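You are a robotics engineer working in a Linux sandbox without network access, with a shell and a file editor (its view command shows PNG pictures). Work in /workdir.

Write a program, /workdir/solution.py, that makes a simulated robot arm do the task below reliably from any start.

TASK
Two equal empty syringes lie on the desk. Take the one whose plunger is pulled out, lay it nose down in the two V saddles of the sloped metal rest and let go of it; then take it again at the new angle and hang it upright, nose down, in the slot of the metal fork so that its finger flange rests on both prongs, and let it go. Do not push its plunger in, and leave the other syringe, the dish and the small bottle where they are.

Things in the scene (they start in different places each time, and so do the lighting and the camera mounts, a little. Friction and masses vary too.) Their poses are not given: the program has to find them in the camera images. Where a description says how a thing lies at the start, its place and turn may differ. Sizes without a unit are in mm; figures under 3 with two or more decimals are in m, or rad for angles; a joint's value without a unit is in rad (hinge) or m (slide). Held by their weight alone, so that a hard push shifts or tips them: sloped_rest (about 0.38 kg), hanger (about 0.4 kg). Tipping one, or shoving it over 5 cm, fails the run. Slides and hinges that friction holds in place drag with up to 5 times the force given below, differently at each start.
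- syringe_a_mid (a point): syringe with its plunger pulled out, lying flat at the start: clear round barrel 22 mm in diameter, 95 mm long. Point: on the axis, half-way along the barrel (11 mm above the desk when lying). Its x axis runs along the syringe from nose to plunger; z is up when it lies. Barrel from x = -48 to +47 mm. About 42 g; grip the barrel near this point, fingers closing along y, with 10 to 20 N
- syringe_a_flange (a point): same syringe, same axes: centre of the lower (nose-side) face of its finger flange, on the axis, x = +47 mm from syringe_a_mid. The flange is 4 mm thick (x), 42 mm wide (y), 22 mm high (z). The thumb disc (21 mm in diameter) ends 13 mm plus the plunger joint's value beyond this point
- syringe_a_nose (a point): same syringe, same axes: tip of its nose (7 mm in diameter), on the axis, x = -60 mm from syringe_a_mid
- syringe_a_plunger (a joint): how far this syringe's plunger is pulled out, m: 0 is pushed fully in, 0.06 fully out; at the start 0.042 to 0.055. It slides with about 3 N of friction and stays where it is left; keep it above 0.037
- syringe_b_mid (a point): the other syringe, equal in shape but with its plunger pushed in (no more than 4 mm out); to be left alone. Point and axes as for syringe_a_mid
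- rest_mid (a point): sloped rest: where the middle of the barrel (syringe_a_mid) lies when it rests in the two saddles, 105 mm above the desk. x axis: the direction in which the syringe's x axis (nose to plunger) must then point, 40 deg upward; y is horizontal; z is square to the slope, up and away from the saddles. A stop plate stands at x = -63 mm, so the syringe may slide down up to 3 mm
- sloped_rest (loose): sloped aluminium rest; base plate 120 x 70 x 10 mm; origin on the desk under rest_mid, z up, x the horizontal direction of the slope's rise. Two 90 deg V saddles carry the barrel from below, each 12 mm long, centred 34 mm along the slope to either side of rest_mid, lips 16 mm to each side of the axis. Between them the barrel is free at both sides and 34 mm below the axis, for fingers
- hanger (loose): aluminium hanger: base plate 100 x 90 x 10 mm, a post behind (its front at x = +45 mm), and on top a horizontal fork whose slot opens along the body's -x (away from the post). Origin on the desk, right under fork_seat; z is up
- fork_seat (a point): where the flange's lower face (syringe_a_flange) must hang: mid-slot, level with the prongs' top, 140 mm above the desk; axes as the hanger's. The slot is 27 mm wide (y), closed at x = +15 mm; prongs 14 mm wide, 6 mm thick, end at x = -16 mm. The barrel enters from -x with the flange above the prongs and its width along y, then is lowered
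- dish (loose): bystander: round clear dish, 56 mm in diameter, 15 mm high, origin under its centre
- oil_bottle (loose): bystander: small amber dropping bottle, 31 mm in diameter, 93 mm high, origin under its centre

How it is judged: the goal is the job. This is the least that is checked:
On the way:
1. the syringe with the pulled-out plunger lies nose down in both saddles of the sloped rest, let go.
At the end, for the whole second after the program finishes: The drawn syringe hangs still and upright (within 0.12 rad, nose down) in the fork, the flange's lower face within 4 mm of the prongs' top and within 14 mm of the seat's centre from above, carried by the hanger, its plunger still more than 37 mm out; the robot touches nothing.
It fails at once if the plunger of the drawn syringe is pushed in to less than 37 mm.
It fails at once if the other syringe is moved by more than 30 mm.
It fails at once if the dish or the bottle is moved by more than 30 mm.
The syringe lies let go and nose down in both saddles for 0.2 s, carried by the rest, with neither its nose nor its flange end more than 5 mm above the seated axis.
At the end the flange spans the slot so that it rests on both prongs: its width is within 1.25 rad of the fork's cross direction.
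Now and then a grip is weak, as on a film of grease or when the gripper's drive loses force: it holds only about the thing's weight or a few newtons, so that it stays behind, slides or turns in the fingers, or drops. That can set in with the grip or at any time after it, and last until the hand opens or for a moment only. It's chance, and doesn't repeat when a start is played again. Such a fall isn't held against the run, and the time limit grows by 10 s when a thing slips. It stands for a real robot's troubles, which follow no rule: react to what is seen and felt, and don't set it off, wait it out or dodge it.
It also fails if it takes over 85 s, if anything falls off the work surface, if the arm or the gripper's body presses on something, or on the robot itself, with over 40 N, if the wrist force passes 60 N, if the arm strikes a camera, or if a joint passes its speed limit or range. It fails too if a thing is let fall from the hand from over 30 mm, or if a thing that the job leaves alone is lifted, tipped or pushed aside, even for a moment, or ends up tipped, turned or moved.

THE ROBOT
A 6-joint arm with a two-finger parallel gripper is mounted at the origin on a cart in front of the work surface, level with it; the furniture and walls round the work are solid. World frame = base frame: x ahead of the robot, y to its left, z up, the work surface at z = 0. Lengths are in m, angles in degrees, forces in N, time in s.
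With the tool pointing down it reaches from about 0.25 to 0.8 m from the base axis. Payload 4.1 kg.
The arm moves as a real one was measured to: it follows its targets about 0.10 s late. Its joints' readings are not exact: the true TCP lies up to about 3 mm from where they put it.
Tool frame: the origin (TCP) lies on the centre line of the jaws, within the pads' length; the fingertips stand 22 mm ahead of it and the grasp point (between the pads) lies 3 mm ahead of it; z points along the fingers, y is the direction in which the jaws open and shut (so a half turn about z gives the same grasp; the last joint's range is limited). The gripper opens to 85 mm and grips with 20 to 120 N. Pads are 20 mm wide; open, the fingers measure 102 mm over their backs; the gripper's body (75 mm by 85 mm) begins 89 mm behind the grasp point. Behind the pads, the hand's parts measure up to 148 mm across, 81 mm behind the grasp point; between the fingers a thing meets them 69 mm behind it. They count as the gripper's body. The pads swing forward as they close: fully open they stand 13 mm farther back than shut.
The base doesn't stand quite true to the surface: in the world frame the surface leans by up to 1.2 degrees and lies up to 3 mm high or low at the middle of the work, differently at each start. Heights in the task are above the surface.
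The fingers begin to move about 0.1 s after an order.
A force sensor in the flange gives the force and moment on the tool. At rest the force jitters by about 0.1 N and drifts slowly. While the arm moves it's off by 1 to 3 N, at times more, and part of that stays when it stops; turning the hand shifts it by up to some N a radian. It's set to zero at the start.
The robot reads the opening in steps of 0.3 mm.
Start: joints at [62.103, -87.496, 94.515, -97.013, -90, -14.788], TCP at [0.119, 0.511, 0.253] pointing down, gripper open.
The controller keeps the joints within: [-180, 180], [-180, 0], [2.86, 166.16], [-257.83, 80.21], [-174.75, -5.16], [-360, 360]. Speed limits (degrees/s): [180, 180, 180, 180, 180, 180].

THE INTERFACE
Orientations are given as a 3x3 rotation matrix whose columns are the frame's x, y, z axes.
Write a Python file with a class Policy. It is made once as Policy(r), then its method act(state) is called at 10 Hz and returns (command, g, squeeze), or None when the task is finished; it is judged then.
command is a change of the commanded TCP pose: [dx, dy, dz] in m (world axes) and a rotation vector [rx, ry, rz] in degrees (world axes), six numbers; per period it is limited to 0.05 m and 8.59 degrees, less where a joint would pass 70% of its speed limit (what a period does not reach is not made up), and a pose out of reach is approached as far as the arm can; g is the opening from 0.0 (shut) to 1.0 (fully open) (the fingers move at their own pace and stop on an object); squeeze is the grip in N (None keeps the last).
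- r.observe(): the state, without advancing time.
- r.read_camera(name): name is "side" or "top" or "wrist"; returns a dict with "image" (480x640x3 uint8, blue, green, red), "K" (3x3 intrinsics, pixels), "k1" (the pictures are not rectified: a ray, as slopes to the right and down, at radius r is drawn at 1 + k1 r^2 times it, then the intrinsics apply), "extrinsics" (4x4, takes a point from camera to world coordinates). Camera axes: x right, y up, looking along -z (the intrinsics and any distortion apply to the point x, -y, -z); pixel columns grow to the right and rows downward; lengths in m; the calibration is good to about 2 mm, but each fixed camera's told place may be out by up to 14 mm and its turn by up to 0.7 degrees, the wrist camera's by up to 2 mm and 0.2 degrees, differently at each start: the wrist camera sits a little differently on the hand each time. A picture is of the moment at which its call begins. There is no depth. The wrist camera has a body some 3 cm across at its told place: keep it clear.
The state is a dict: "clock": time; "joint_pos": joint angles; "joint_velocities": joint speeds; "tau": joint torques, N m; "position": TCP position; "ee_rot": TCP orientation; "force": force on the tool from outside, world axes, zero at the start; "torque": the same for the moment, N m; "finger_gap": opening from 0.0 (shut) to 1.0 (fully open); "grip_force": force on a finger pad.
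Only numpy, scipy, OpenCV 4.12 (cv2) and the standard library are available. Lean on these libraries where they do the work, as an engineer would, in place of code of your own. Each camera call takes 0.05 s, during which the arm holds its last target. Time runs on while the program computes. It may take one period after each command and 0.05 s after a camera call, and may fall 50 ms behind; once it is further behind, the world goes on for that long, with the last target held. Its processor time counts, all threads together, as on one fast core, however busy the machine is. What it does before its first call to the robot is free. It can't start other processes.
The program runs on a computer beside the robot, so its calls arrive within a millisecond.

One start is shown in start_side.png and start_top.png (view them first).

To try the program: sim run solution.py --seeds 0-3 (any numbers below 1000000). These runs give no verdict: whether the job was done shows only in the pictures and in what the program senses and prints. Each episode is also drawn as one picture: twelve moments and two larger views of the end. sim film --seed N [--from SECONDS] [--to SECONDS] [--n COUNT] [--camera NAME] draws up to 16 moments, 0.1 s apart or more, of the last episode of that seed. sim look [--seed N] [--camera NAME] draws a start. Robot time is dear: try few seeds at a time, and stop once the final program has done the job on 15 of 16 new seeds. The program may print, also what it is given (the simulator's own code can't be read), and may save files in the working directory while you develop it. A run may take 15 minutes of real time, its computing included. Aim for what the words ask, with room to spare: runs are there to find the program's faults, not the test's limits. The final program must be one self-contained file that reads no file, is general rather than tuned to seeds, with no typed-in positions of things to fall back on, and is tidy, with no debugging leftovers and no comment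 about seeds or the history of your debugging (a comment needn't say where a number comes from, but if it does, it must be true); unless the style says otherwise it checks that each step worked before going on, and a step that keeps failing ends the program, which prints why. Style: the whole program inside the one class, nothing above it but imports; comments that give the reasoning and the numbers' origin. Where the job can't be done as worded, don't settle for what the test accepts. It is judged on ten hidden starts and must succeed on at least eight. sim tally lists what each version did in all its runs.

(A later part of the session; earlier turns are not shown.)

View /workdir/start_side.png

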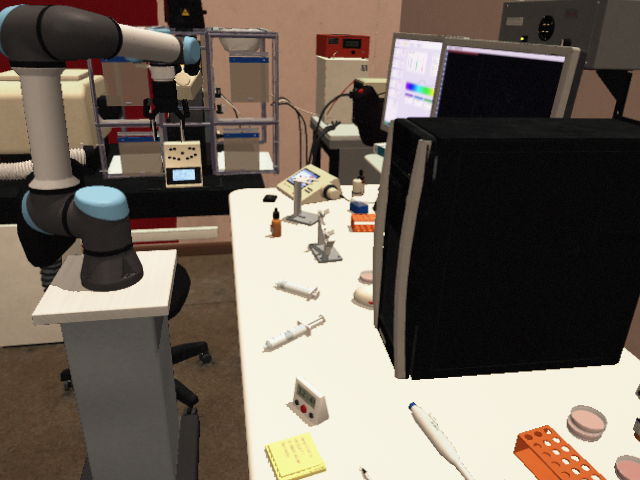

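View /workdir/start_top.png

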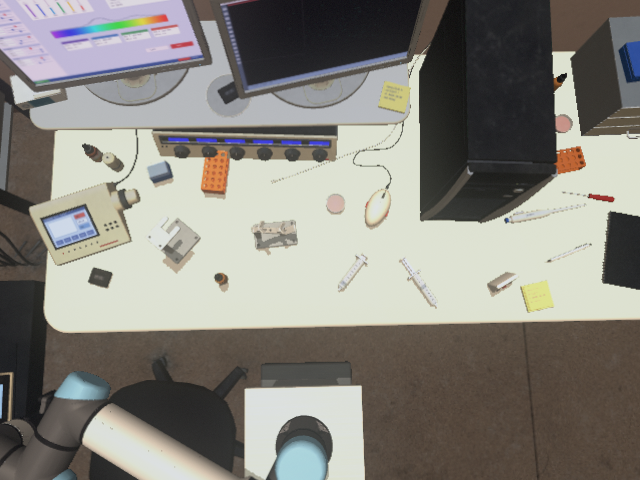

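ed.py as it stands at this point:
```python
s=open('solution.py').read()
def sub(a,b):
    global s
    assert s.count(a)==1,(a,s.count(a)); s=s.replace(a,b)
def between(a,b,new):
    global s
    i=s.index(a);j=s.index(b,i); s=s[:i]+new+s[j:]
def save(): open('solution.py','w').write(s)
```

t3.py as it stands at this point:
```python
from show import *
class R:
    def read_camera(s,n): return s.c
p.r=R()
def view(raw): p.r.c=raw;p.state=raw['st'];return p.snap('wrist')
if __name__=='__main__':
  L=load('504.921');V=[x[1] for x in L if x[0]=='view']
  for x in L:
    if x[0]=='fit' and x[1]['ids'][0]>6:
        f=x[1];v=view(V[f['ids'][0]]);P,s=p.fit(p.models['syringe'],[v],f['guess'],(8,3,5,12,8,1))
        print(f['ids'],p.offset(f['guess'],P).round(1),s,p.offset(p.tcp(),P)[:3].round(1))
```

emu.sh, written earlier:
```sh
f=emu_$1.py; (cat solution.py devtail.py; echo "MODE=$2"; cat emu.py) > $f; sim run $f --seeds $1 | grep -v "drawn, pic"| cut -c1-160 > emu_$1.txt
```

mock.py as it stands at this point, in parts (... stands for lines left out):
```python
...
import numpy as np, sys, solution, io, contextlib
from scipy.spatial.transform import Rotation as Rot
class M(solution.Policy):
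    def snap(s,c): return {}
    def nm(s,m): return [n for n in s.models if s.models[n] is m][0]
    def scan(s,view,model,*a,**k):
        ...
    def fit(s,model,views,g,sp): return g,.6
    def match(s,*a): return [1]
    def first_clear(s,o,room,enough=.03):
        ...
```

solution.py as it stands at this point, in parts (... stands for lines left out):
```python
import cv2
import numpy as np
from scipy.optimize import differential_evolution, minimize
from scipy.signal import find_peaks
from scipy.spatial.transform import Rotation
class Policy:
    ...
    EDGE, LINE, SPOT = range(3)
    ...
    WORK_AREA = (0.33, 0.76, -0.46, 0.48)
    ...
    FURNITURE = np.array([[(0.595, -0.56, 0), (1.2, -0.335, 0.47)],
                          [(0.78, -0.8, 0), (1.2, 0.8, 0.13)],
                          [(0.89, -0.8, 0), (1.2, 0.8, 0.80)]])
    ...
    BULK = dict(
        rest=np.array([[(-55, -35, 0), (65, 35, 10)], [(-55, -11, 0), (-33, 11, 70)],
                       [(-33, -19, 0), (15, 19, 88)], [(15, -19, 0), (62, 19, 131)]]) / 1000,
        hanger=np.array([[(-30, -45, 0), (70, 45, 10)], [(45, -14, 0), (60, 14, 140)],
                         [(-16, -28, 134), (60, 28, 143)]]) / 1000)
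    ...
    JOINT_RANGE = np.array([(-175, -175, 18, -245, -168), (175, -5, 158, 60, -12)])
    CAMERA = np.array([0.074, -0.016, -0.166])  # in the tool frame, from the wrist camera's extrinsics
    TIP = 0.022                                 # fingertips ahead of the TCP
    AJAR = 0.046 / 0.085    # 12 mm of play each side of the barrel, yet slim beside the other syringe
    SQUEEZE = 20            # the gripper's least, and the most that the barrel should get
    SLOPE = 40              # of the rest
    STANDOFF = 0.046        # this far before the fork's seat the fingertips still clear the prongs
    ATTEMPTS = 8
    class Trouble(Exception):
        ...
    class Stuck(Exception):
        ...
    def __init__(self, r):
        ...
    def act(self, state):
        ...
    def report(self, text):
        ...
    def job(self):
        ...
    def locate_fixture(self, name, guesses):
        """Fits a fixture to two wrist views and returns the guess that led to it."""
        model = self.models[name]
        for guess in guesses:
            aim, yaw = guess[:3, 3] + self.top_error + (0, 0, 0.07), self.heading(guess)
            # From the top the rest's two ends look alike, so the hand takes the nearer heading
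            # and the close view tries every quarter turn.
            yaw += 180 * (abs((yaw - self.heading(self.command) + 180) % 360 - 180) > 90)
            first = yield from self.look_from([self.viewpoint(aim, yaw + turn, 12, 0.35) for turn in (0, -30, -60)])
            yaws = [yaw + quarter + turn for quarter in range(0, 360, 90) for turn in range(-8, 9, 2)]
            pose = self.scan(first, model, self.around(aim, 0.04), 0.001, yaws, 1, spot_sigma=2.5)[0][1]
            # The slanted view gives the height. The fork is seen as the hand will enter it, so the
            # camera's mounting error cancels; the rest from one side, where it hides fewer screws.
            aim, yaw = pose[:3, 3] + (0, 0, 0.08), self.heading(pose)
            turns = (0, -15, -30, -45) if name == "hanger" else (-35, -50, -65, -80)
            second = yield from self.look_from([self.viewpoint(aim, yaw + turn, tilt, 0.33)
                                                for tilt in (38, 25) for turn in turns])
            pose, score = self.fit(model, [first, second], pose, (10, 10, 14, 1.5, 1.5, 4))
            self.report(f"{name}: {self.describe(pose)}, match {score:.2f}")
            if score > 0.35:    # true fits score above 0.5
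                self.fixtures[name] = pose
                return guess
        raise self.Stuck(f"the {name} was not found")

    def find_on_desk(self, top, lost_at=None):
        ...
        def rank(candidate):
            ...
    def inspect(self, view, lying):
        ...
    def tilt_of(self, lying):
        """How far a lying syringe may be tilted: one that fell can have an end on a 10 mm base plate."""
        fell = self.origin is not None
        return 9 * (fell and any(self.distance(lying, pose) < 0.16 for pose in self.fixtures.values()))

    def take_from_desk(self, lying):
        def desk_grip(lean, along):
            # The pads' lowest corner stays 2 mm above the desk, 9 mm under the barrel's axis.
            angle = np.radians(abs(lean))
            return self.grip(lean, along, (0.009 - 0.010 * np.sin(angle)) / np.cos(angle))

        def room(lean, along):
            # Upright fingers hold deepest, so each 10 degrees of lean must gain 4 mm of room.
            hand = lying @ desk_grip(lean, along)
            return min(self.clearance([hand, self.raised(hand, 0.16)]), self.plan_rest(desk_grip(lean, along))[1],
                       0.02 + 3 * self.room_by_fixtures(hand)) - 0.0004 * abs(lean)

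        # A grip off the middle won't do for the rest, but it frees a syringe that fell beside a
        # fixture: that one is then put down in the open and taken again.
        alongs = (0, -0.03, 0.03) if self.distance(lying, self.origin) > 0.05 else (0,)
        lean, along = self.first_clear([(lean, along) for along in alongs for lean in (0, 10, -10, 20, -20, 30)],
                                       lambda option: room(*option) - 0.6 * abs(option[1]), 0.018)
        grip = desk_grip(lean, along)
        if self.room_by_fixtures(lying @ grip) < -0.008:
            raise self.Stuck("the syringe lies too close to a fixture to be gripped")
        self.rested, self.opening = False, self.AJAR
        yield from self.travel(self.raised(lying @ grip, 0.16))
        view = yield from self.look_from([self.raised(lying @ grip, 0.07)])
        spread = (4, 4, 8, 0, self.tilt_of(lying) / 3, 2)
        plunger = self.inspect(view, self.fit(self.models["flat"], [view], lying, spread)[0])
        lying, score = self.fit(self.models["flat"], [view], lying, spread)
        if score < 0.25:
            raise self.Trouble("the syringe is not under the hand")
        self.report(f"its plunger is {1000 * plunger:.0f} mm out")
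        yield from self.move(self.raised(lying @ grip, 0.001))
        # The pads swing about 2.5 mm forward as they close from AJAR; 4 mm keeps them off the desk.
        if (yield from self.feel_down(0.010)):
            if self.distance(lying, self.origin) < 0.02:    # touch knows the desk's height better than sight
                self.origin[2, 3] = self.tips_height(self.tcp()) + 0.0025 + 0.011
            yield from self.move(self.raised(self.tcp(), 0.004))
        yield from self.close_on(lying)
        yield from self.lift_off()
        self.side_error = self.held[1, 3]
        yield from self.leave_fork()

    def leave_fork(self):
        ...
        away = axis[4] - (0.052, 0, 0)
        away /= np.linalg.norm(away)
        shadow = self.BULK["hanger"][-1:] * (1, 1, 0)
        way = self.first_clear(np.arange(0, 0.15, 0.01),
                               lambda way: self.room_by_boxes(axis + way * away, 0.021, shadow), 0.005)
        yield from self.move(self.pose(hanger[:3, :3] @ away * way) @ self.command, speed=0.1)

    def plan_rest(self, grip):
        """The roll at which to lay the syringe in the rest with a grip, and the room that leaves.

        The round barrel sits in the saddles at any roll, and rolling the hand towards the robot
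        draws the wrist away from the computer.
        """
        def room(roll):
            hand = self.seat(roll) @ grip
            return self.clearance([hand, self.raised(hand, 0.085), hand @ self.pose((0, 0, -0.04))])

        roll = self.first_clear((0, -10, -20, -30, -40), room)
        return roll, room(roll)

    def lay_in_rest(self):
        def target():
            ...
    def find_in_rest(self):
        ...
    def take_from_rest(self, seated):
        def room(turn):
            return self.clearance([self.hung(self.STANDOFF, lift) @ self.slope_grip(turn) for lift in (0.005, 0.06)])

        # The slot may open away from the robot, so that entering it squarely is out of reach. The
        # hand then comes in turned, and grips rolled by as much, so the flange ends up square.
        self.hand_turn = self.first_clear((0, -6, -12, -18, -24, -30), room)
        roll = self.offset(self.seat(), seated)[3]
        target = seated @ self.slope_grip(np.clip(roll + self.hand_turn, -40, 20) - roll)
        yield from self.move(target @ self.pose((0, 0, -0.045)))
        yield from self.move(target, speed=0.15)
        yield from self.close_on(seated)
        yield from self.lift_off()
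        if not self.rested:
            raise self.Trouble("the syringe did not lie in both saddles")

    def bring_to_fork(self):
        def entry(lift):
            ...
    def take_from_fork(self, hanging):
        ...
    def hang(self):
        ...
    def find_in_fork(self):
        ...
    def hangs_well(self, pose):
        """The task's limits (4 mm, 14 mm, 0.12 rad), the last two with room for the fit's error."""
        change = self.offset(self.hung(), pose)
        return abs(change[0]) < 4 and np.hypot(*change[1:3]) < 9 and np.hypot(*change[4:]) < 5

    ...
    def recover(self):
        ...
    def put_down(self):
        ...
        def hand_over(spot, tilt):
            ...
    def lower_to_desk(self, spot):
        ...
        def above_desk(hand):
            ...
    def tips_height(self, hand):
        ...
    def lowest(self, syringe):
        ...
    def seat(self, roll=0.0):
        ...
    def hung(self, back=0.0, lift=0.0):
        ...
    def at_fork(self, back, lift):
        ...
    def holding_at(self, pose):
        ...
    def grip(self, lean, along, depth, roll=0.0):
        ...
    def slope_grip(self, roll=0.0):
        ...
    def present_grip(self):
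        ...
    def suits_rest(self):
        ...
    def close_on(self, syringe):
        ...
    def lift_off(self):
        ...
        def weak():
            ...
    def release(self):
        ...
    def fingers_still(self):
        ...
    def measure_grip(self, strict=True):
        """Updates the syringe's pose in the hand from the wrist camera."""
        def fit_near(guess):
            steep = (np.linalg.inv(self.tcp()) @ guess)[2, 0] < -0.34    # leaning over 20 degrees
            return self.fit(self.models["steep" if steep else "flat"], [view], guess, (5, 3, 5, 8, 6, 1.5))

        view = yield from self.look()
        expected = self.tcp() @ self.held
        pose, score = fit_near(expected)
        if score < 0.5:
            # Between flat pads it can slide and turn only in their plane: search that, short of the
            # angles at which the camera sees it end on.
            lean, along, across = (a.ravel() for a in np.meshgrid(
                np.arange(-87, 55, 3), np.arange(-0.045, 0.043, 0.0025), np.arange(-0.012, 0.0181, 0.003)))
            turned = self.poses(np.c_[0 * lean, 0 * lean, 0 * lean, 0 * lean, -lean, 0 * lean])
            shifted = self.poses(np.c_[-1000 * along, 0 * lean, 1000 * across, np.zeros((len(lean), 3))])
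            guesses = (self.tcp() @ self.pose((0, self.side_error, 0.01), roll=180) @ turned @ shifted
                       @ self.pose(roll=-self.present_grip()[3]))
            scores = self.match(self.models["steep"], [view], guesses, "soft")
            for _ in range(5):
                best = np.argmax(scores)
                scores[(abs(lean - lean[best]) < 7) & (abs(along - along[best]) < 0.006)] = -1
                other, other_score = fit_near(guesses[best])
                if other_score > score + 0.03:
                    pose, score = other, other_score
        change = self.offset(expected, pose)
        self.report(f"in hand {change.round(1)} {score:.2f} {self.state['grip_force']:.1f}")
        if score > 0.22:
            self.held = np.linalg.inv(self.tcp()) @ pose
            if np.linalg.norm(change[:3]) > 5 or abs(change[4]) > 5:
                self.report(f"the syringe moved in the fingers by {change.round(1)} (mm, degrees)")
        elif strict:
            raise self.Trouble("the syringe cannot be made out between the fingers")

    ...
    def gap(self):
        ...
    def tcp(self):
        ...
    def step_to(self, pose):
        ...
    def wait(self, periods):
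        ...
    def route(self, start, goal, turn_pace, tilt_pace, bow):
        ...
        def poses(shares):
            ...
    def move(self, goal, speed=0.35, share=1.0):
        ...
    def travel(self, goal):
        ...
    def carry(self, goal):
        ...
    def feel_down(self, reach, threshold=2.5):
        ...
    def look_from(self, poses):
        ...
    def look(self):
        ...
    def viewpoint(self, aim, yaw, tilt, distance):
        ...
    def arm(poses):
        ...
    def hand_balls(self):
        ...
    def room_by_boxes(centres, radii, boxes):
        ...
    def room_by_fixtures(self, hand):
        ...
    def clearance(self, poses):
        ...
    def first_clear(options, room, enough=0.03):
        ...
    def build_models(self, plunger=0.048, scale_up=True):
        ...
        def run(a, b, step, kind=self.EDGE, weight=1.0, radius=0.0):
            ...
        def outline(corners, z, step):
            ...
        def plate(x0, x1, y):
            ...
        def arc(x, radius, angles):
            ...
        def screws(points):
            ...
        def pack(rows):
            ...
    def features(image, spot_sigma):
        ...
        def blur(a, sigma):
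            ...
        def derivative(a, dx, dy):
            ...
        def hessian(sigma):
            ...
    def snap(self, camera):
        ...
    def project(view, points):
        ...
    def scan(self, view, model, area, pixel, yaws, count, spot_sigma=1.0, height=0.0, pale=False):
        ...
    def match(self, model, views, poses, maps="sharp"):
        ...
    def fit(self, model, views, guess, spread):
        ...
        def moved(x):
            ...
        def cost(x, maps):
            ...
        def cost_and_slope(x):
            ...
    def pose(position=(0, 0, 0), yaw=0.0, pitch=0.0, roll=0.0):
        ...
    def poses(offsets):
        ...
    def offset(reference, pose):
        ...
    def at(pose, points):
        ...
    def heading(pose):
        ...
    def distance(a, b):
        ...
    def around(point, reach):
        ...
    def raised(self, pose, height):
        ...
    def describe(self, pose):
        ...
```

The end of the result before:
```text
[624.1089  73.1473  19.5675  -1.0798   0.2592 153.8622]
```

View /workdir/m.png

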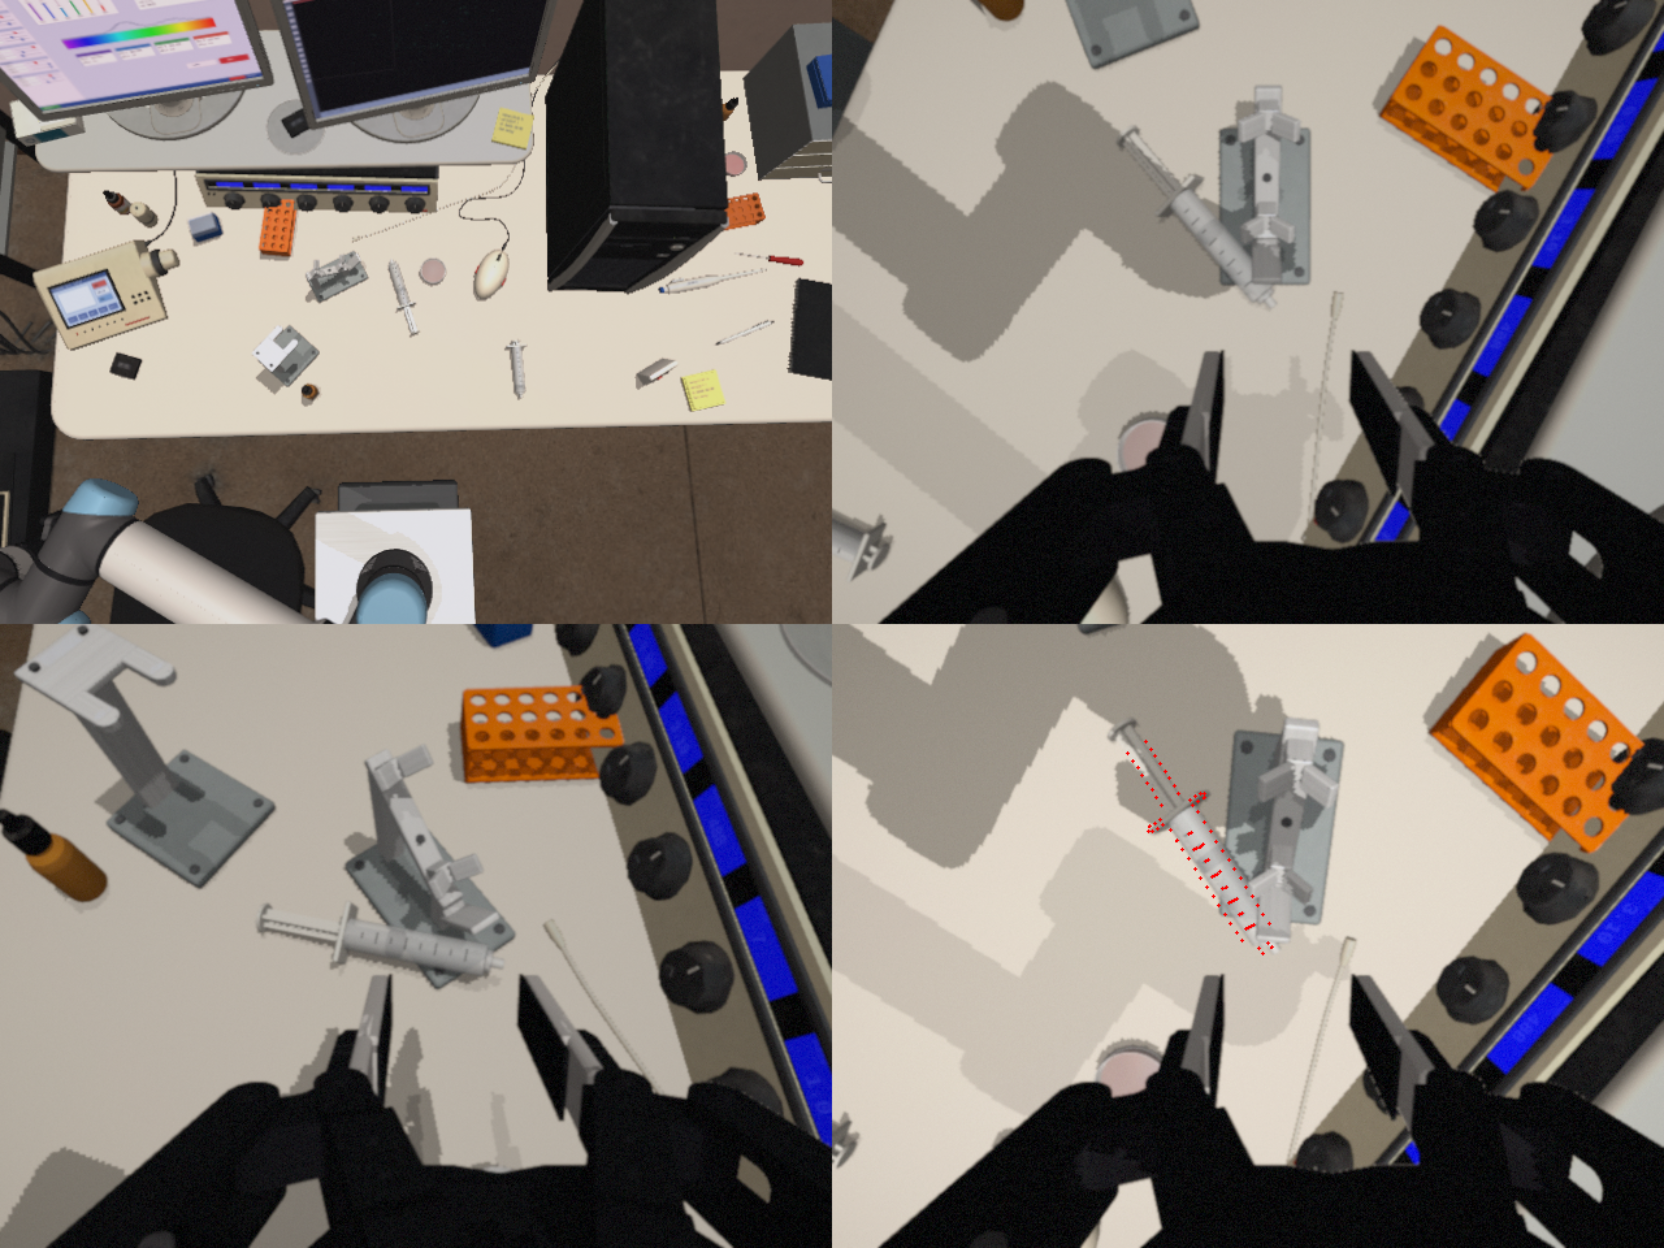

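```bash
cd /workdir; python3 - <<'E'
from ed import *
between("        yield from self.lift_off()\n        self.side_error","    def plan_rest",'''        if cramped:
            yield from self.draw_clear()
        yield from self.lift_off()
        self.side_error = self.held[1, 3]

    def draw_clear(self):
        """Draws a syringe that lies partly under a fixture out the shortest way, so that it can rise."""
        def room(shift):
            axis = [(x, 0, 0) for x in np.linspace(-0.06, 0.115, 12)]
            syringe = self.pose(shift) @ self.tcp() @ self.held
            return min(self.room_by_boxes(self.at(np.linalg.inv(pose) @ syringe, axis) * (1, 1, 0), 0.018,
                                          self.BULK[name][1:] * (1, 1, 0)) for name, pose in self.fixtures.items())

        shift = self.first_clear([(way * np.cos(angle), way * np.sin(angle), 0) for way in np.arange(0, 0.13, 0.01)
                                  for angle in np.radians(range(0, 360, 30))], room, 0.002)
        if np.any(shift):
            yield from self.move(self.raised(self.command, 0.012), speed=0.1)    # over the base plate
            yield from self.move(self.pose(shift) @ self.command, speed=0.1)

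''')
sub("        if self.room_by_fixtures(lying @ grip) < -0.008:","        # At a pinch a fingertip may come down on a base plate, so there it feels from higher up.\n        cramped = self.tilt_of(lying) > 0\n        above = 0.012 if cramped else 0.001\n        if self.room_by_fixtures(self.raised(lying @ grip, 0.01)) < -0.008:")
sub("spread = (4, 4, 8, 0, self.tilt_of(lying) / 3, 2)","spread = (5, 4, 9, 0, self.tilt_of(lying), 3)")
sub("self.raised(lying @ grip, 0.001))","self.raised(lying @ grip, above))")
sub("self.feel_down(0.010))","self.feel_down(above + 0.009))")
sub("alongs = (0, -0.03, 0.03)","alongs = (0, -0.03, 0.032)")
sub("if score > 0.35:    # true fits score above 0.5","if score > 0.38:    # true fits score 0.5 to 0.6, clutter under 0.3")
sub('''        """The task's limits (4 mm, 14 mm, 0.12 rad), the last two with room for the fit's error."""''','''        """The task's limits (4 mm, 14 mm, 0.12 rad), tightened for the fit's error.

        An upright flange can't sink into the prongs, so a low reading is that error alone.
        """''')
sub("abs(change[0]) < 4 and","change[0] < 3 and")
save()
E
cat > t12.py <<'E'
from t3 import *
L=load('416355');F=[x[1] for x in L if x[0]=='fit']
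p.fixtures={f['name']:f['out'][0] for f in F if f['name'] in('rest','hanger') and f['out'][1]>.4};S=F[-1]['out'][0]
for al in (0,-.03,.032):
    print(al,[(l,round(p.room_by_fixtures(S@p.grip(l,al,.006))*1e3),round(p.room_by_fixtures(p.raised(S@p.grip(l,al,.006),.01))*1e3)) for l in (0,10,-10,20,-20,30)])
E
python3 t12.py; sh emu.sh 28 "(1,2.4,3,30)"; cat emu_28.txt
```

```text
0 [(0, -10, -10), (10, -24, -24), (-10, -10, -10), (20, -21, -21), (-20, -11, -10), (30, -12, -12)]
-0.03 [(0, -10, -10), (10, -10, -10), (-10, -10, -10), (20, -16, -13), (-20, -10, -10), (30, -25, -25)]
0.032 [(0, -21, -22), (10, -11, -11), (-10, -23, -23), (20, -5, -1), (-20, -12, -10), (30, -5, 5)]
seed 28: ran (32.95 s, 0.9 s of it while the program computed)
  peaks (forces smoothed over 0.04 s; joint_speed as a share of its limit): {'wrist_N': 12.1, 'joint_speed': 0.58}
  printed:
    TAG 416355
      3.2 s  hanger: at [484. 207.   3.] mm, heading 137, match 0.59
      7.2 s  rest: at [744. 247.   4.] mm, heading -3, match 0.27
     10.8 s  rest: at [647. 111.   9.] mm, heading 116, match 0.54
     13.0 s  syringe: at [619. -22.  14.] mm, heading -164, match 0.57, rod 0.62
     14.4 s  its plunger is 50 mm out
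     20.3 s  in hand [-0.8  1.2 -1.3 -0.7  1.  -0.4] 0.67 20.9
    LOOSEN 21.8667
     22.5 s  trouble: the syringe slipped out of the fingers
     25.2 s  in the rest: nose and flange [3.4 0.1] mm high, match 0.13
     25.2 s  the syringe is not in the rest
     27.7 s  rest: at [645. 113.   8.] mm, heading 116, match 0.48
     31.4 s  syringe: at [624.  71.  23.] mm, heading 152, match 0.49, rod 0.52
     31.4 s  giving up: the syringe lies too close to a fixture to be gripped
1 run
```

```bash
cd /workdir; python3 - <<'E'
from ed import *
between("        # A grip off the middle won't do","        self.rested, self.opening",'''        def free(lean, along):
            # At a pinch a fingertip may come down on a base plate.
            return self.room_by_fixtures(self.raised(lying @ desk_grip(lean, along), 0.01)) > -0.003

        # A grip off the middle won't do for the rest, but it frees a syringe that fell beside a
        # fixture: that one is then put down in the open and taken again.
        cramped = self.tilt_of(lying) > 0
        for along in (0, -0.03, 0.032):
            leans = [lean for lean in (0, 10, -10, 20, -20, 30) if not cramped or free(lean, along)]
            if leans:
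                break
        else:
            raise self.Stuck("the syringe lies too close to a fixture to be gripped")
        grip = desk_grip(self.first_clear(leans, lambda lean: room(lean, along), 0.018), along)
        above = 0.012 if cramped else 0.001    # where it starts to feel for the desk, or for a plate
''')
sub("fell = self.origin is not None\n","fell = self.origin is not None and self.distance(lying, self.origin) > 0.02\n")
sub("        self.report(f\"in hand {change.round(1)} {score:.2f} {self.state['grip_force']:.1f}\")\n","")
save()
E
sh emu.sh 28 "(1,2.4,3,30)"; cat emu_28.txt
sed -i 's/def match(s,\*a): return \[1\]/def match(s,*a): return [1]\n    def inspect(s,*a): return .05/; s/U(.41,.56)/U(.41,.63)/' mock.py; for i in 4 5 6 7; do python3 mock.py $i 100 > mk$i.txt & done; wait; cat mk[4-7].txt
```

```text
seed 28: ran (84.88 s, 3.48 s of it while the program computed)
  peaks (forces smoothed over 0.04 s; joint_speed as a share of its limit): {'wrist_N': 29.89, 'joint_speed': 0.58}
  printed:
    TAG 416355
      3.2 s  hanger: at [484. 207.   3.] mm, heading 137, match 0.59
      7.1 s  rest: at [743. 247.   4.] mm, heading -3, match 0.27
     10.8 s  rest: at [647. 111.   9.] mm, heading 116, match 0.54
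     13.0 s  syringe: at [619. -22.  13.] mm, heading -164, match 0.58, rod 0.62
     14.4 s  its plunger is 50 mm out
     17.7 s  trouble: the grip went weak
     22.6 s  syringe: at [619. -24.  17.] mm, heading -164, match 0.61, rod 0.74
     24.0 s  its plunger is 53 mm out
    LOOSEN 29.4583
     30.1 s  trouble: the syringe slipped out of the fingers
     32.8 s  in the rest: nose and flange [ 3.4 -0.4] mm high, match 0.14
     32.8 s  the syringe is not in the rest
     35.3 s  rest: at [645. 113.   8.] mm, heading 116, match 0.48
     41.1 s  syringe: at [625.  73.  21.] mm, heading 151, match 0.40, rod 0.37
     43.0 s  its plunger is 52 mm out
     48.3 s  trouble: the syringe cannot be made out between the fingers
     51.3 s  the syringe moved in the fingers by [-3.4  3.  -3.4 -8.  -2.2  1.5] (mm, degrees)
     59.9 s  syringe: at [606. -23.  15.] mm, heading -149, match 0.64, rod 0.74
     61.3 s  its plunger is 52 mm out
     73.2 s  in the rest: nose and flange [-3.5 -3.1] mm high, match 0.67
     83.5 s  in the fork: off by [ 0.6  0.1 -0.2  1.5  0.  -0.2] (mm, degrees), match 0.62
     83.5 s  done: the syringe hangs in the fork
1 run
[ 1.00000e+00  2.97000e+01  1.90000e-02  7.26600e+00  6.22500e+00
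  1.29716e+02 -4.00000e+01  0.00000e+00] [ 1.00000e+00  3.18350e+01  5.30000e-02  7.57400e+00  8.89900e+00
  1.78721e+02 -3.30000e+00  1.00000e-02] [1.00000e+00 3.52000e+01 1.38000e-01 7.79100e+00 1.08430e+01 3.12852e+02
 0.00000e+00 1.00000e+00] (array([-40., -30., -20., -10.,   0.]), array([ 2,  2,  4, 11, 81])) (array([0., 1.]), array([99,  1]))
[ 1.00000e+00  2.95000e+01  2.00000e-02  7.26600e+00  6.79400e+00
  1.28085e+02 -4.00000e+01  0.00000e+00] [ 1.00000e+00  3.21960e+01  5.10000e-02  7.61600e+00  9.09700e+00
  1.92381e+02 -3.00000e+00  9.00000e-02] [1.00000e+00 3.56000e+01 1.68000e-01 7.82900e+00 1.09770e+01 3.06542e+02
 0.00000e+00 4.00000e+00] (array([-40., -20., -10.,   0.]), array([ 3,  4, 10, 83])) (array([0., 2., 3., 4.]), array([97,  1,  1,  1]))
56 S at [ 526. -273.   11.] mm, heading -88 R at [427. 166.   0.] mm, heading 103 H at [588. 328.   0.] mm, heading 147 0.003 7.8 34.3 (0, 0) []
[ 1.00000e+00  3.00000e+01  3.00000e-03  7.04900e+00  6.63400e+00
  1.26744e+02 -4.00000e+01  0.00000e+00] [ 1.00000e+00  3.21270e+01  4.60000e-02  7.60000e+00  9.06900e+00
  1.87635e+02 -2.20000e+00  4.00000e-02] [1.00000e+00 3.74000e+01 1.19000e-01 7.96600e+00 1.10090e+01 3.10826e+02
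 0.00000e+00 2.00000e+00] (array([-40., -30., -20., -10.,   0.]), array([ 1,  2,  4,  4, 89])) (array([0., 2.]), array([98,  2]))
[ 1.00000e+00  2.98000e+01  2.00000e-02  7.26600e+00  6.66000e+00
  1.33809e+02 -4.00000e+01  0.00000e+00] [ 1.00000e+00  3.20890e+01  5.40000e-02  7.60600e+00  8.99300e+00
  1.87478e+02 -3.60000e+00  8.00000e-02] [1.00000e+00 3.50000e+01 1.64000e-01 7.86400e+00 1.09290e+01 3.11399e+02
 0.00000e+00 5.00000e+00] (array([-40., -30., -20., -10.,   0.]), array([ 3,  4,  3,  6, 84])) (array([0., 3., 5.]), array([98,  1,  1]))
```

```bash
cd /workdir; sed -n 1,535p solution.py; awk 'length>120{print FILENAME": "FNR": "length}' solution.py
```

```text
import cv2
import numpy as np
from scipy.optimize import differential_evolution, minimize
from scipy.signal import find_peaks
from scipy.spatial.transform import Rotation


class Policy:
    """Takes the drawn syringe from the desk to the sloped rest, and from there to the fork.

    Seeing: each thing is a wire model (edges, dark lines, dark screws). The top camera proposes
    places; the wrist camera confirms them and fits the pose. The same fit shows how the syringe
    sits in the fingers, so every placement uses the grip as it is, not as it was meant.

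    Moving: the job is a generator that yields one command a period. Heights that matter are
    finished by touch. A step that fails its check raises Trouble; the syringe is then put down
    or found again, and the job goes on from where it lies.

    Poses are 4x4 matrices, lengths m and angles degrees, unless a comment says mm. The tool's x
    axis, the side with the camera, is kept towards the plunger, so that the camera sees the
    flange and the scale.
    """

    EDGE, LINE, SPOT = range(3)
    # The part of the desk that is searched (x from, x to, y from, y to).
    WORK_AREA = (0.33, 0.76, -0.46, 0.48)
    # Boxes (low corner, high corner) that the arm keeps out of: the computer tower, the shelf with
    # the amplifier, and the monitors. Measured in the fixed cameras' pictures, rounded outwards.
    FURNITURE = np.array([[(0.595, -0.56, 0), (1.2, -0.335, 0.47)],
                          [(0.78, -0.8, 0), (1.2, 0.8, 0.13)],
                          [(0.89, -0.8, 0), (1.2, 0.8, 0.80)]])
    # Boxes round the two fixtures in their own frames: base plate first, then what stands on it.
    BULK = dict(
        rest=np.array([[(-55, -35, 0), (65, 35, 10)], [(-55, -11, 0), (-33, 11, 70)],
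                       [(-33, -19, 0), (15, 19, 88)], [(15, -19, 0), (62, 19, 131)]]) / 1000,
        hanger=np.array([[(-30, -45, 0), (70, 45, 10)], [(45, -14, 0), (60, 14, 140)],
                         [(-16, -28, 134), (60, 28, 143)]]) / 1000)
    # The controller's joint ranges less a margin; the elbow's also keeps it from stretching out.
    JOINT_RANGE = np.array([(-175, -175, 18, -245, -168), (175, -5, 158, 60, -12)])
    CAMERA = np.array([0.074, -0.016, -0.166])  # in the tool frame, from the wrist camera's extrinsics
    TIP = 0.022                                 # fingertips ahead of the TCP
    AJAR = 0.046 / 0.085    # 12 mm of play each side of the barrel, yet slim beside the other syringe
    SQUEEZE = 20            # the gripper's least, and the most that the barrel should get
    SLOPE = 40              # of the rest
    STANDOFF = 0.046        # this far before the fork's seat the fingertips still clear the prongs
    ATTEMPTS = 8

    class Trouble(Exception):
        """A step did not work."""

    class Stuck(Exception):
        """Trying again would not help."""

    def __init__(self, r):
        cv2.setNumThreads(1)    # all threads' time counts, so more of them only add overhead
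        self.r = r
        self.models = self.build_models()
        self.steps = self.job()
        self.state = None
        self.command = None             # the commanded TCP pose
        self.opening = 1.0
        self.fixtures = {}              # poses of the rest and the hanger
        self.top_error = np.zeros(3)    # wrist camera's position of a thing less the top camera's
        self.side_error = 0.0           # tool y at which the wrist camera sees a centred barrel
        self.origin = None              # the syringe's first pose: a place known to be free
        self.held = None                # the syringe's pose in the tool frame while it is gripped
        self.rested = False             # whether it has been seen seated since it left the desk
        self.rest_roll = 0              # how far the syringe was rolled when laid in the rest
        self.hand_turn = 0              # the hand's heading at the fork, from the slot's
        self.way_out = None             # where to back off to while the hand is in the fork

    def act(self, state):
        self.state = state
        if self.command is None:
            self.command = self.tcp()
        try:
            return next(self.steps, None)
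        except (self.Trouble, self.Stuck) as trouble:
            self.report(f"giving up: {trouble}")
            return None

    def report(self, text):
        print(f"{self.state['clock']:5.1f} s  {text}")

    # ---------------------------------------------------------------- the job

    def job(self):
        top = self.snap("top")
        for name in ("hanger", "rest"):
            found = self.scan(top, self.models[name], self.WORK_AREA, 0.0025, range(0, 360, 5), 3)
            guess = yield from self.locate_fixture(name, [pose for _, pose in found])
            self.top_error[:2] = np.clip(self.fixtures[name][:2, 3] - guess[:2, 3], -0.03, 0.03)
        place = "desk"
        pose = self.origin = yield from self.find_on_desk(top)
        for attempt in range(self.ATTEMPTS):
            try:
                if attempt:
                    place, pose = yield from self.recover()
                if place == "desk":
                    yield from self.take_from_desk(pose)
                    yield from self.lay_in_rest()
                    place, pose = "rest", (yield from self.find_in_rest())
                if place == "rest":
                    yield from self.take_from_rest(pose)
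                    yield from self.bring_to_fork()
                    yield from self.hang()
                    pose = yield from self.find_in_fork()
                if not self.hangs_well(pose):
                    yield from self.take_from_fork(pose)
                    yield from self.hang()
                    if not self.hangs_well((yield from self.find_in_fork())):
                        raise self.Trouble("the syringe does not hang in the seat")
                self.report("done: the syringe hangs in the fork")
                return
            except self.Trouble as trouble:
                self.report(f"trouble: {trouble}")
        raise self.Stuck(f"all {self.ATTEMPTS} attempts failed")

    def locate_fixture(self, name, guesses):
        """Fits a fixture to two wrist views and returns the guess that led to it."""
        model = self.models[name]
        for guess in guesses:
            aim, yaw = guess[:3, 3] + self.top_error + (0, 0, 0.07), self.heading(guess)
            # From the top the rest's two ends look alike, so the hand takes the nearer heading
            # and the close view tries every quarter turn.
            yaw += 180 * (abs((yaw - self.heading(self.command) + 180) % 360 - 180) > 90)
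            first = yield from self.look_from([self.viewpoint(aim, yaw + turn, 12, 0.35) for turn in (0, -30, -60)])
            yaws = [yaw + quarter + turn for quarter in range(0, 360, 90) for turn in range(-8, 9, 2)]
            pose = self.scan(first, model, self.around(aim, 0.04), 0.001, yaws, 1, spot_sigma=2.5)[0][1]
            # The slanted view gives the height. The fork is seen as the hand will enter it, so the
            # camera's mounting error cancels; the rest from one side, where it hides fewer screws.
            aim, yaw = pose[:3, 3] + (0, 0, 0.08), self.heading(pose)
            turns = (0, -15, -30, -45) if name == "hanger" else (-35, -50, -65, -80)
            second = yield from self.look_from([self.viewpoint(aim, yaw + turn, tilt, 0.33)
                                                for tilt in (38, 25) for turn in turns])
            pose, score = self.fit(model, [first, second], pose, (10, 10, 14, 1.5, 1.5, 4))
            self.report(f"{name}: {self.describe(pose)}, match {score:.2f}")
            if score > 0.38:    # true fits score 0.5 to 0.6, clutter under 0.3
                self.fixtures[name] = pose
                return guess
        raise self.Stuck(f"the {name} was not found")

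    def find_on_desk(self, top, lost_at=None):
        """The pose of the lying syringe whose plunger rod shows behind its flange."""
        def rank(candidate):
            # The fixtures' posts and their shadows also make pairs of long edges.
            score, pose = candidate
            return score - 0.1 * any(self.distance(pose, f) < 0.1 for f in self.fixtures.values())

        height = self.fixtures["rest"][2, 3] + 0.011
        found = self.scan(top, self.models["outline"], self.WORK_AREA, 0.0025, range(0, 360, 5), 8,
                          height=height, pale=True)
        guesses = [pose for _, pose in sorted(found, key=rank, reverse=True)[:4]]
        if lost_at is not None:
            guesses.insert(1, self.pose((*lost_at[:2, 3], height), yaw=self.heading(lost_at)))
        self.models = self.build_models()
        model = self.models["flat"]
        for guess in guesses:
            aim, yaw = self.at(guess, (0.025, 0, 0)) + self.top_error, self.heading(guess)
            views = [self.viewpoint(aim, yaw + turn, 0, 0.35) for turn in (0, 45, -45, 90, -90)]
            if self.distance(guess, self.fixtures["hanger"]) < 0.11:    # slanted, to see under the fork
                views[:0] = [self.viewpoint(aim, self.heading(self.fixtures["hanger"]) + turn, 30, 0.38)
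                             for turn in (0, -20, -40)]
            view = yield from self.look_from(views)
            for _, pose in self.scan(view, model, self.around(aim, 0.09), 0.001, range(0, 360, 3), 3,
                                     height=height, pale=True):
                pose, score = self.fit(model, [view], pose, (10, 6, 18, 0, self.tilt_of(pose), 4))
                rod, rim = (self.match(self.models[part], [view], pose[None])[0] for part in ("rod", "rim"))
                # Drawn syringes score about 0.6 (less with the scale underneath) and their rods
                # above 0.5; the other syringe's missing rod scores about 0.
                if score > 0.28 and rod > 0.3 and rim > 0.15:
                    self.report(f"syringe: {self.describe(pose)}, match {score:.2f}, rod {rod:.2f}")
                    return pose
        raise self.Stuck("the drawn syringe was not found on the desk")

    def inspect(self, view, lying):
        """Sets the models to the side that is up and to the plunger's length; returns that length."""
        self.models = self.build_models()
        scale_up = self.match(self.models["scale"], [view], lying[None])[0] > 0.45
        lengths = np.arange(0.030, 0.0605, 0.00025)
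        shifted = np.array([lying @ self.pose((length - 0.048, 0, 0)) for length in lengths])
        scores = self.match(self.models["thumb"], [view], shifted)
        # The disc's two faces both give edges; the outer one is the end.
        peaks = find_peaks(scores, height=0.5 * scores.max())[0]
        plunger = lengths[peaks[-1]] if len(peaks) else 0.048
        self.models = self.build_models(plunger, scale_up)
        return plunger

    def tilt_of(self, lying):
        """How far a lying syringe may be tilted: one that fell can have an end on a 10 mm base plate."""
        fell = self.origin is not None and self.distance(lying, self.origin) > 0.02
        return 9 * (fell and any(self.distance(lying, pose) < 0.16 for pose in self.fixtures.values()))

    def take_from_desk(self, lying):
        def desk_grip(lean, along):
            # The pads' lowest corner stays 2 mm above the desk, 9 mm under the barrel's axis.
            angle = np.radians(abs(lean))
            return self.grip(lean, along, (0.009 - 0.010 * np.sin(angle)) / np.cos(angle))

        def room(lean, along):
            # Upright fingers hold deepest, so each 10 degrees of lean must gain 4 mm of room.
            hand = lying @ desk_grip(lean, along)
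            return min(self.clearance([hand, self.raised(hand, 0.16)]), self.plan_rest(desk_grip(lean, along))[1],
                       0.02 + 3 * self.room_by_fixtures(hand)) - 0.0004 * abs(lean)

        def free(lean, along):
            # At a pinch a fingertip may come down on a base plate.
            return self.room_by_fixtures(self.raised(lying @ desk_grip(lean, along), 0.01)) > -0.003

        # A grip off the middle won't do for the rest, but it frees a syringe that fell beside a
        # fixture: that one is then put down in the open and taken again.
        cramped = self.tilt_of(lying) > 0
        for along in (0, -0.03, 0.032):
            leans = [lean for lean in (0, 10, -10, 20, -20, 30) if not cramped or free(lean, along)]
            if leans:
                break
        else:
            raise self.Stuck("the syringe lies too close to a fixture to be gripped")
        grip = desk_grip(self.first_clear(leans, lambda lean: room(lean, along), 0.018), along)
        above = 0.012 if cramped else 0.001    # where it starts to feel for the desk, or for a plate
        self.rested, self.opening = False, self.AJAR
        yield from self.travel(self.raised(lying @ grip, 0.16))
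        view = yield from self.look_from([self.raised(lying @ grip, 0.07)])
        spread = (5, 4, 9, 0, self.tilt_of(lying), 3)
        plunger = self.inspect(view, self.fit(self.models["flat"], [view], lying, spread)[0])
        lying, score = self.fit(self.models["flat"], [view], lying, spread)
        if score < 0.25:
            raise self.Trouble("the syringe is not under the hand")
        self.report(f"its plunger is {1000 * plunger:.0f} mm out")
        yield from self.move(self.raised(lying @ grip, above))
        # The pads swing about 2.5 mm forward as they close from AJAR; 4 mm keeps them off the desk.
        if (yield from self.feel_down(above + 0.009)):
            if self.distance(lying, self.origin) < 0.02:    # touch knows the desk's height better than sight
                self.origin[2, 3] = self.tips_height(self.tcp()) + 0.0025 + 0.011
            yield from self.move(self.raised(self.tcp(), 0.004))
        yield from self.close_on(lying)
        if cramped:
            yield from self.draw_clear()
        yield from self.lift_off()
        self.side_error = self.held[1, 3]

    def draw_clear(self):
        """Draws a syringe that lies partly under a fixture out the shortest way, so that it can rise."""
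        def room(shift):
            axis = [(x, 0, 0) for x in np.linspace(-0.06, 0.115, 12)]
            syringe = self.pose(shift) @ self.tcp() @ self.held
            return min(self.room_by_boxes(self.at(np.linalg.inv(pose) @ syringe, axis) * (1, 1, 0), 0.018,
                                          self.BULK[name][1:] * (1, 1, 0)) for name, pose in self.fixtures.items())

        shift = self.first_clear([(way * np.cos(angle), way * np.sin(angle), 0) for way in np.arange(0, 0.13, 0.01)
                                  for angle in np.radians(range(0, 360, 30))], room, 0.002)
        if np.any(shift):
            yield from self.move(self.raised(self.command, 0.012), speed=0.1)    # over the base plate
            yield from self.move(self.pose(shift) @ self.command, speed=0.1)

    def plan_rest(self, grip):
        """The roll at which to lay the syringe in the rest with a grip, and the room that leaves.

        The round barrel sits in the saddles at any roll, and rolling the hand towards the robot
        draws the wrist away from the computer.
        """
        def room(roll):
            hand = self.seat(roll) @ grip
            return self.clearance([hand, self.raised(hand, 0.085), hand @ self.pose((0, 0, -0.04))])

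        roll = self.first_clear((0, -10, -20, -30, -40), room)
        return roll, room(roll)

    def lay_in_rest(self):
        def target():
            if not self.suits_rest():
                raise self.Trouble("this grip does not fit between the saddles")
            # Slightly nose first: landing on the upper saddle, it can stay propped on the stop plate.
            return self.holding_at(self.seat() @ self.pose(pitch=-0.5, roll=self.rest_roll))

        self.rest_roll = self.plan_rest(np.linalg.inv(self.held))[0]
        yield from self.carry(lambda: self.raised(target(), 0.085))
        yield from self.move(self.raised(target(), 0.025))
        yield from self.measure_grip()
        yield from self.move(self.raised(target(), 0.005), speed=0.1)
        yield from self.feel_down(0.009, 1.5)
        yield from self.release()
        yield from self.move(self.command @ self.pose((0, 0, -0.04)))

    def find_in_rest(self):
        seat = self.seat(self.rest_roll)
        view = yield from self.look_from([seat @ self.slope_grip() @ self.pose((0, 0, -0.055))])
        pose, score = self.fit(self.models["steep"], [view], seat, (9, 4, 5, 30, 5, 4))
        ends = self.at(np.linalg.inv(self.seat()) @ pose, [(-0.060, 0, 0), (0.047, 0, 0)])
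        self.report(f"in the rest: nose and flange {np.round(1000 * ends[:, 2], 1)} mm high, match {score:.2f}")
        if score < 0.27:
            raise self.Trouble("the syringe is not in the rest")
        # The task allows 5 mm at either end; the ends' difference is free of the fit's height error.
        self.rested = self.rested or (ends[:, 2].max() < 0.0035 and np.ptp(ends[:, 2]) < 0.003)
        return pose

    def take_from_rest(self, seated):
        def room(turn):
            return self.clearance([self.hung(self.STANDOFF, lift) @ self.slope_grip(turn) for lift in (0.005, 0.06)])

        # The slot may open away from the robot, so that entering it squarely is out of reach. The
        # hand then comes in turned, and grips rolled by as much, so the flange ends up square.
        self.hand_turn = self.first_clear((0, -6, -12, -18, -24, -30), room)
        roll = self.offset(self.seat(), seated)[3]
        target = seated @ self.slope_grip(np.clip(roll + self.hand_turn, -40, 20) - roll)
        yield from self.move(target @ self.pose((0, 0, -0.045)))
        yield from self.move(target, speed=0.15)
        yield from self.close_on(seated)
        yield from self.lift_off()
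        if not self.rested:
            raise self.Trouble("the syringe did not lie in both saddles")

    def bring_to_fork(self):
        def entry(lift):
            # Slid towards the flange, or leaning more, the fingers would not pass under the prongs.
            lean, along, depth, _ = self.present_grip()
            if not (30 < lean < 46 and -0.015 < along < 0.003 and depth > 0.003):
                raise self.Trouble("this grip does not fit under the prongs")
            return self.at_fork(self.STANDOFF, lift)

        yield from self.carry(lambda: entry(0.06))
        yield from self.move(entry(0.005))
        yield from self.measure_grip()
        yield from self.move(entry(0.005))

    def take_from_fork(self, hanging):
        target = hanging @ self.slope_grip(self.hand_turn - self.offset(self.hung(), hanging)[3])
        self.way_out = target @ self.pose((0, 0, -0.06))
        yield from self.move(self.way_out)
        yield from self.move(target, speed=0.1)
        yield from self.close_on(hanging)
        yield from self.move(self.raised(self.command, 0.005))

    def hang(self):
        self.way_out = self.at_fork(self.STANDOFF, 0.005)
        yield from self.move(self.at_fork(0, 0.005), speed=0.08)
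        yield from self.measure_grip()
        syringe = np.linalg.inv(self.fixtures["hanger"]) @ self.tcp() @ self.held
        flange = self.at(syringe, (0.047, 0, 0)) - (0, 0, 0.140)
        if np.hypot(*flange[:2]) > 0.009 or flange[2] < -0.004 or syringe[2, 0] < np.cos(np.radians(20)):
            raise self.Trouble("the flange is not over the prongs")
        yield from self.feel_down(flange[2] + 0.004, 1.5)
        yield from self.release()
        yield from self.move(self.command @ self.pose((0, 0, -0.06)), speed=0.1)
        self.way_out = None

    def find_in_fork(self):
        view = yield from self.look_from([self.hung() @ self.slope_grip(self.hand_turn) @ self.pose((0, 0, -0.06))])
        pose, score = self.fit(self.models["steep"], [view], self.hung(), (6, 4, 16, 30, 6, 4))
        self.report(f"in the fork: off by {self.offset(self.hung(), pose).round(1)} (mm, degrees), match {score:.2f}")
        if score < 0.27:
            raise self.Trouble("the syringe is not in the fork")
        return pose

    def hangs_well(self, pose):
        """The task's limits (4 mm, 14 mm, 0.12 rad), tightened for the fit's error.

        An upright flange can't sink into the prongs, so a low reading is that error alone.
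        """
        change = self.offset(self.hung(), pose)
        return change[0] < 3 and np.hypot(*change[1:3]) < 9 and np.hypot(*change[4:]) < 5

    # ---------------------------------------------------------------- after a slip

    def recover(self):
        """Empties the hand and finds the syringe again; returns where it is and its pose."""
        if self.held is None:
            yield from self.release()
        if self.way_out is not None:
            yield from self.move(self.way_out, speed=0.08)
            self.way_out = None
        if self.held is not None:
            yield from self.put_down()
        lost_at = self.tcp()
        near = [name for name, pose in self.fixtures.items() if self.distance(lost_at, pose) < 0.13]
        # At 0.25 the fingertips pass over a syringe in the rest or in the fork (top at about 0.21).
        yield from self.move(self.raised(self.command, max(0.25 - self.command[2, 3], 0)))
        for name, place, find, over in (("rest", "rest", self.find_in_rest, self.seat(self.rest_roll)),
                                        ("hanger", "fork", self.find_in_fork, self.hung(self.STANDOFF))):
            if name in near and (name == "rest" or self.rested):
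                hand = over @ self.slope_grip(self.hand_turn if name == "hanger" else 0)
                yield from self.move(self.raised(hand, 0.24 - hand[2, 3]))
                try:
                    return place, (yield from find())
                except self.Trouble as trouble:
                    self.report(trouble)
                    yield from self.move(self.raised(self.command, 0.24 - self.command[2, 3]))
        for name in near:    # the falling syringe may have shifted it
            yield from self.locate_fixture(name, [self.fixtures[name]] * 2)
        # Drawn back behind the desk's edge, the arm hides nothing from the top camera.
        aside = (0.26, np.copysign(0.27, self.command[1, 3]), 0.25)
        yield from self.move(self.pose(aside, yaw=self.heading(self.command), roll=180))
        return "desk", (yield from self.find_on_desk(self.snap("top"), lost_at))

    def put_down(self):
        """Lays a badly held syringe in the rest if it fits and is nearer, else where it first lay."""
        def hand_over(spot, tilt):
            hand = spot @ self.pose(pitch=tilt - lean) @ np.linalg.inv(self.held)
            return self.raised(hand, spot[2, 3] + 0.04 - self.lowest(hand @ self.held)[2])

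        yield from self.measure_grip(strict=False)
        if self.suits_rest() and (self.rested or self.distance(self.command, self.seat())
                                  < self.distance(self.command, self.origin)):
            yield from self.lay_in_rest()
            return
        # The hand tilts as far as there is room for to level the syringe, in either direction
        # along its old footprint (whose middle is 25 mm from the barrel's).
        lean, _, _, roll = self.present_grip()
        spots = [self.origin, self.origin @ self.pose((0.05, 0, 0), yaw=180)]
        options = [(spot, hand_over(spot @ self.pose(roll=-roll), np.clip(lean, -most, most)))
                   for most in (55, 40, 25, 0) for spot in spots]
        spot, hand = self.first_clear(options, lambda option: min(
            self.clearance([option[1], self.raised(option[1], -0.04)]),
            0.02 + self.room_by_fixtures(self.raised(option[1], -0.04))))
        if self.distance(hand, self.command) > 0.03:
            # High enough for a syringe that dangles by one end to pass over the fixtures.
            yield from self.move(self.raised(self.command, max(0.26 - self.command[2, 3], 0)))
            yield from self.move(self.raised(hand, 0.26 - hand[2, 3]))
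            yield from self.measure_grip(strict=False)
        yield from self.move(self.raised(hand, spot[2, 3] + 0.04 - self.lowest(hand @ self.held)[2]), speed=0.2)
        yield from self.measure_grip(strict=False)
        yield from self.lower_to_desk(spot)
        yield from self.release()

    def lower_to_desk(self, spot):
        """Sets the low end on the desk, then swings the hand down round it: the barrel turns in the pads."""
        def above_desk(hand):
            return self.raised(hand, max(spot[2, 3] - 0.011 + 0.004 - self.tips_height(hand), 0))

        syringe = self.tcp() @ self.held
        end, pivot = self.lowest(syringe), self.at(self.tcp(), (0, 0, 0.01))
        end_x = (end - syringe[:3, 3]) @ syringe[:3, 0]
        landing = self.at(spot, (end_x, 0, 0.005))    # 5 mm short, so that no error makes it press
        yield from self.move(above_desk(self.pose(landing - end) @ self.command), speed=0.08)
        arm, flat = pivot - end, -np.sign(end_x) * spot[:3, 0]
        rise = np.degrees(np.arctan2(arm[2], arm @ flat))
        for angle in np.radians(np.arange(rise - 12, -6, -12).clip(0)):
            swung = np.linalg.norm(arm) * (np.cos(angle) * flat + (0, 0, np.sin(angle)))
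            shift = landing + swung - self.at(self.command, (0, 0, 0.01))
            yield from self.move(above_desk(self.pose(shift) @ self.command), speed=0.08)

    def tips_height(self, hand):
        """The height of the lowest corner that the fingertips reach between shut and AJAR."""
        return self.at(hand, [(x, y, self.TIP) for x in (-0.01, 0.01) for y in (-0.032, 0.032)])[:, 2].min()

    def lowest(self, syringe):
        """The lower of the syringe's two ends, on its axis."""
        return min(self.at(syringe, [(-0.055, 0, 0), (0.108, 0, 0)]), key=lambda end: end[2])

    # ---------------------------------------------------------------- grips

    def seat(self, roll=0.0):
        """The syringe's pose in the rest."""
        return self.fixtures["rest"] @ self.pose((0, 0, 0.105), pitch=-self.SLOPE, roll=roll)

    def hung(self, back=0.0, lift=0.0):
        """The syringe's pose in the fork (middle 140 - 47 mm high), or on the way in.

        The way in slopes down along the fingers, so they stay the same distance under the prongs.
        """
        height = 0.093 + lift + back * np.tan(np.radians(self.SLOPE))
        return self.fixtures["hanger"] @ self.pose((-back, 0, height), pitch=-90)

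    def at_fork(self, back, lift):
        return self.holding_at(self.hung(back, lift) @ self.pose(roll=self.hand_turn - self.present_grip()[3]))

    def holding_at(self, pose):
        """The TCP pose that brings the held syringe to a pose."""
        return pose @ np.linalg.inv(self.held)

    def grip(self, lean, along, depth, roll=0.0):
        """The TCP's pose in the syringe's frame.

        The fingers lean over the plunger, cross the axis at x = along with their tips depth
        beyond it, and are rolled round it.
        """
        pose = self.pose(roll=roll) @ self.pose((along, 0, 0), pitch=lean, roll=180)
        return pose @ self.pose((0, -self.side_error, depth - self.TIP))

    def slope_grip(self, roll=0.0):
        """Upright fingers on the sloping syringe.

        With the syringe upright they point 40 degrees down: steep enough for the hand to stay
        over the other things, flat enough to pass about 12 mm under the prongs.
        """
        return self.grip(self.SLOPE, -0.002, 0.016, roll)

    def present_grip(self):
        """Lean, along, depth and roll of the grip as it was last seen."""
        axis, middle = self.held[:3, 0], self.held[:3, 3]
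        along = -middle[0] / axis[0]
        return (np.degrees(np.arctan2(-axis[2], axis[0])), along, self.TIP - middle[2] - along * axis[2],
                np.degrees(np.arctan2(-self.held[1, 2], -self.held[1, 1])))

    def suits_rest(self):
        """Whether the fingers fit in the 56 mm between the saddles."""
        lean, along, depth, _ = self.present_grip()
        angle = np.radians(lean)
        reach = max(abs(along) + 0.010 / np.cos(angle), abs(along - depth * np.sin(angle)) + 0.010 * np.cos(angle))
        return -25 < lean < 50 and 0.001 < depth < 0.030 and reach < 0.026

    def close_on(self, syringe):
        yield from self.wait(1)
        self.opening = 0.0
        yield from self.fingers_still()
        if not 0.017 < self.gap() < 0.026:    # the soft pads read about 20 mm on the 22 mm barrel
            raise self.Trouble(f"the fingers shut to {1000 * self.gap():.0f} mm, not on the barrel")
        self.held = np.linalg.inv(self.tcp()) @ syringe

    def lift_off(self):
        """Lifts 40 mm and checks the grip, by feel and by sight."""
        def weak():
            return self.state["grip_force"] < 0.4 * self.SQUEEZE

        start = self.command
        for command in self.move(self.raised(start, 0.04), speed=0.1):
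            # So low it is safest to let go: going back down would press a syringe that has slid.
            if weak() and self.command[2, 3] - start[2, 3] < 0.01:
                yield from self.release()
                raise self.Trouble("the grip went weak")
            yield command
        yield from self.measure_grip()
        if weak():
            raise self.Trouble("the grip went weak")

    def release(self):
        self.held, self.opening = None, self.AJAR
        yield from self.fingers_still()

    def fingers_still(self):
        yield from self.wait(3)
        for _ in range(20):
            before = self.gap()
            yield from self.wait(1)
            if abs(self.gap() - before) < 0.0005:
```

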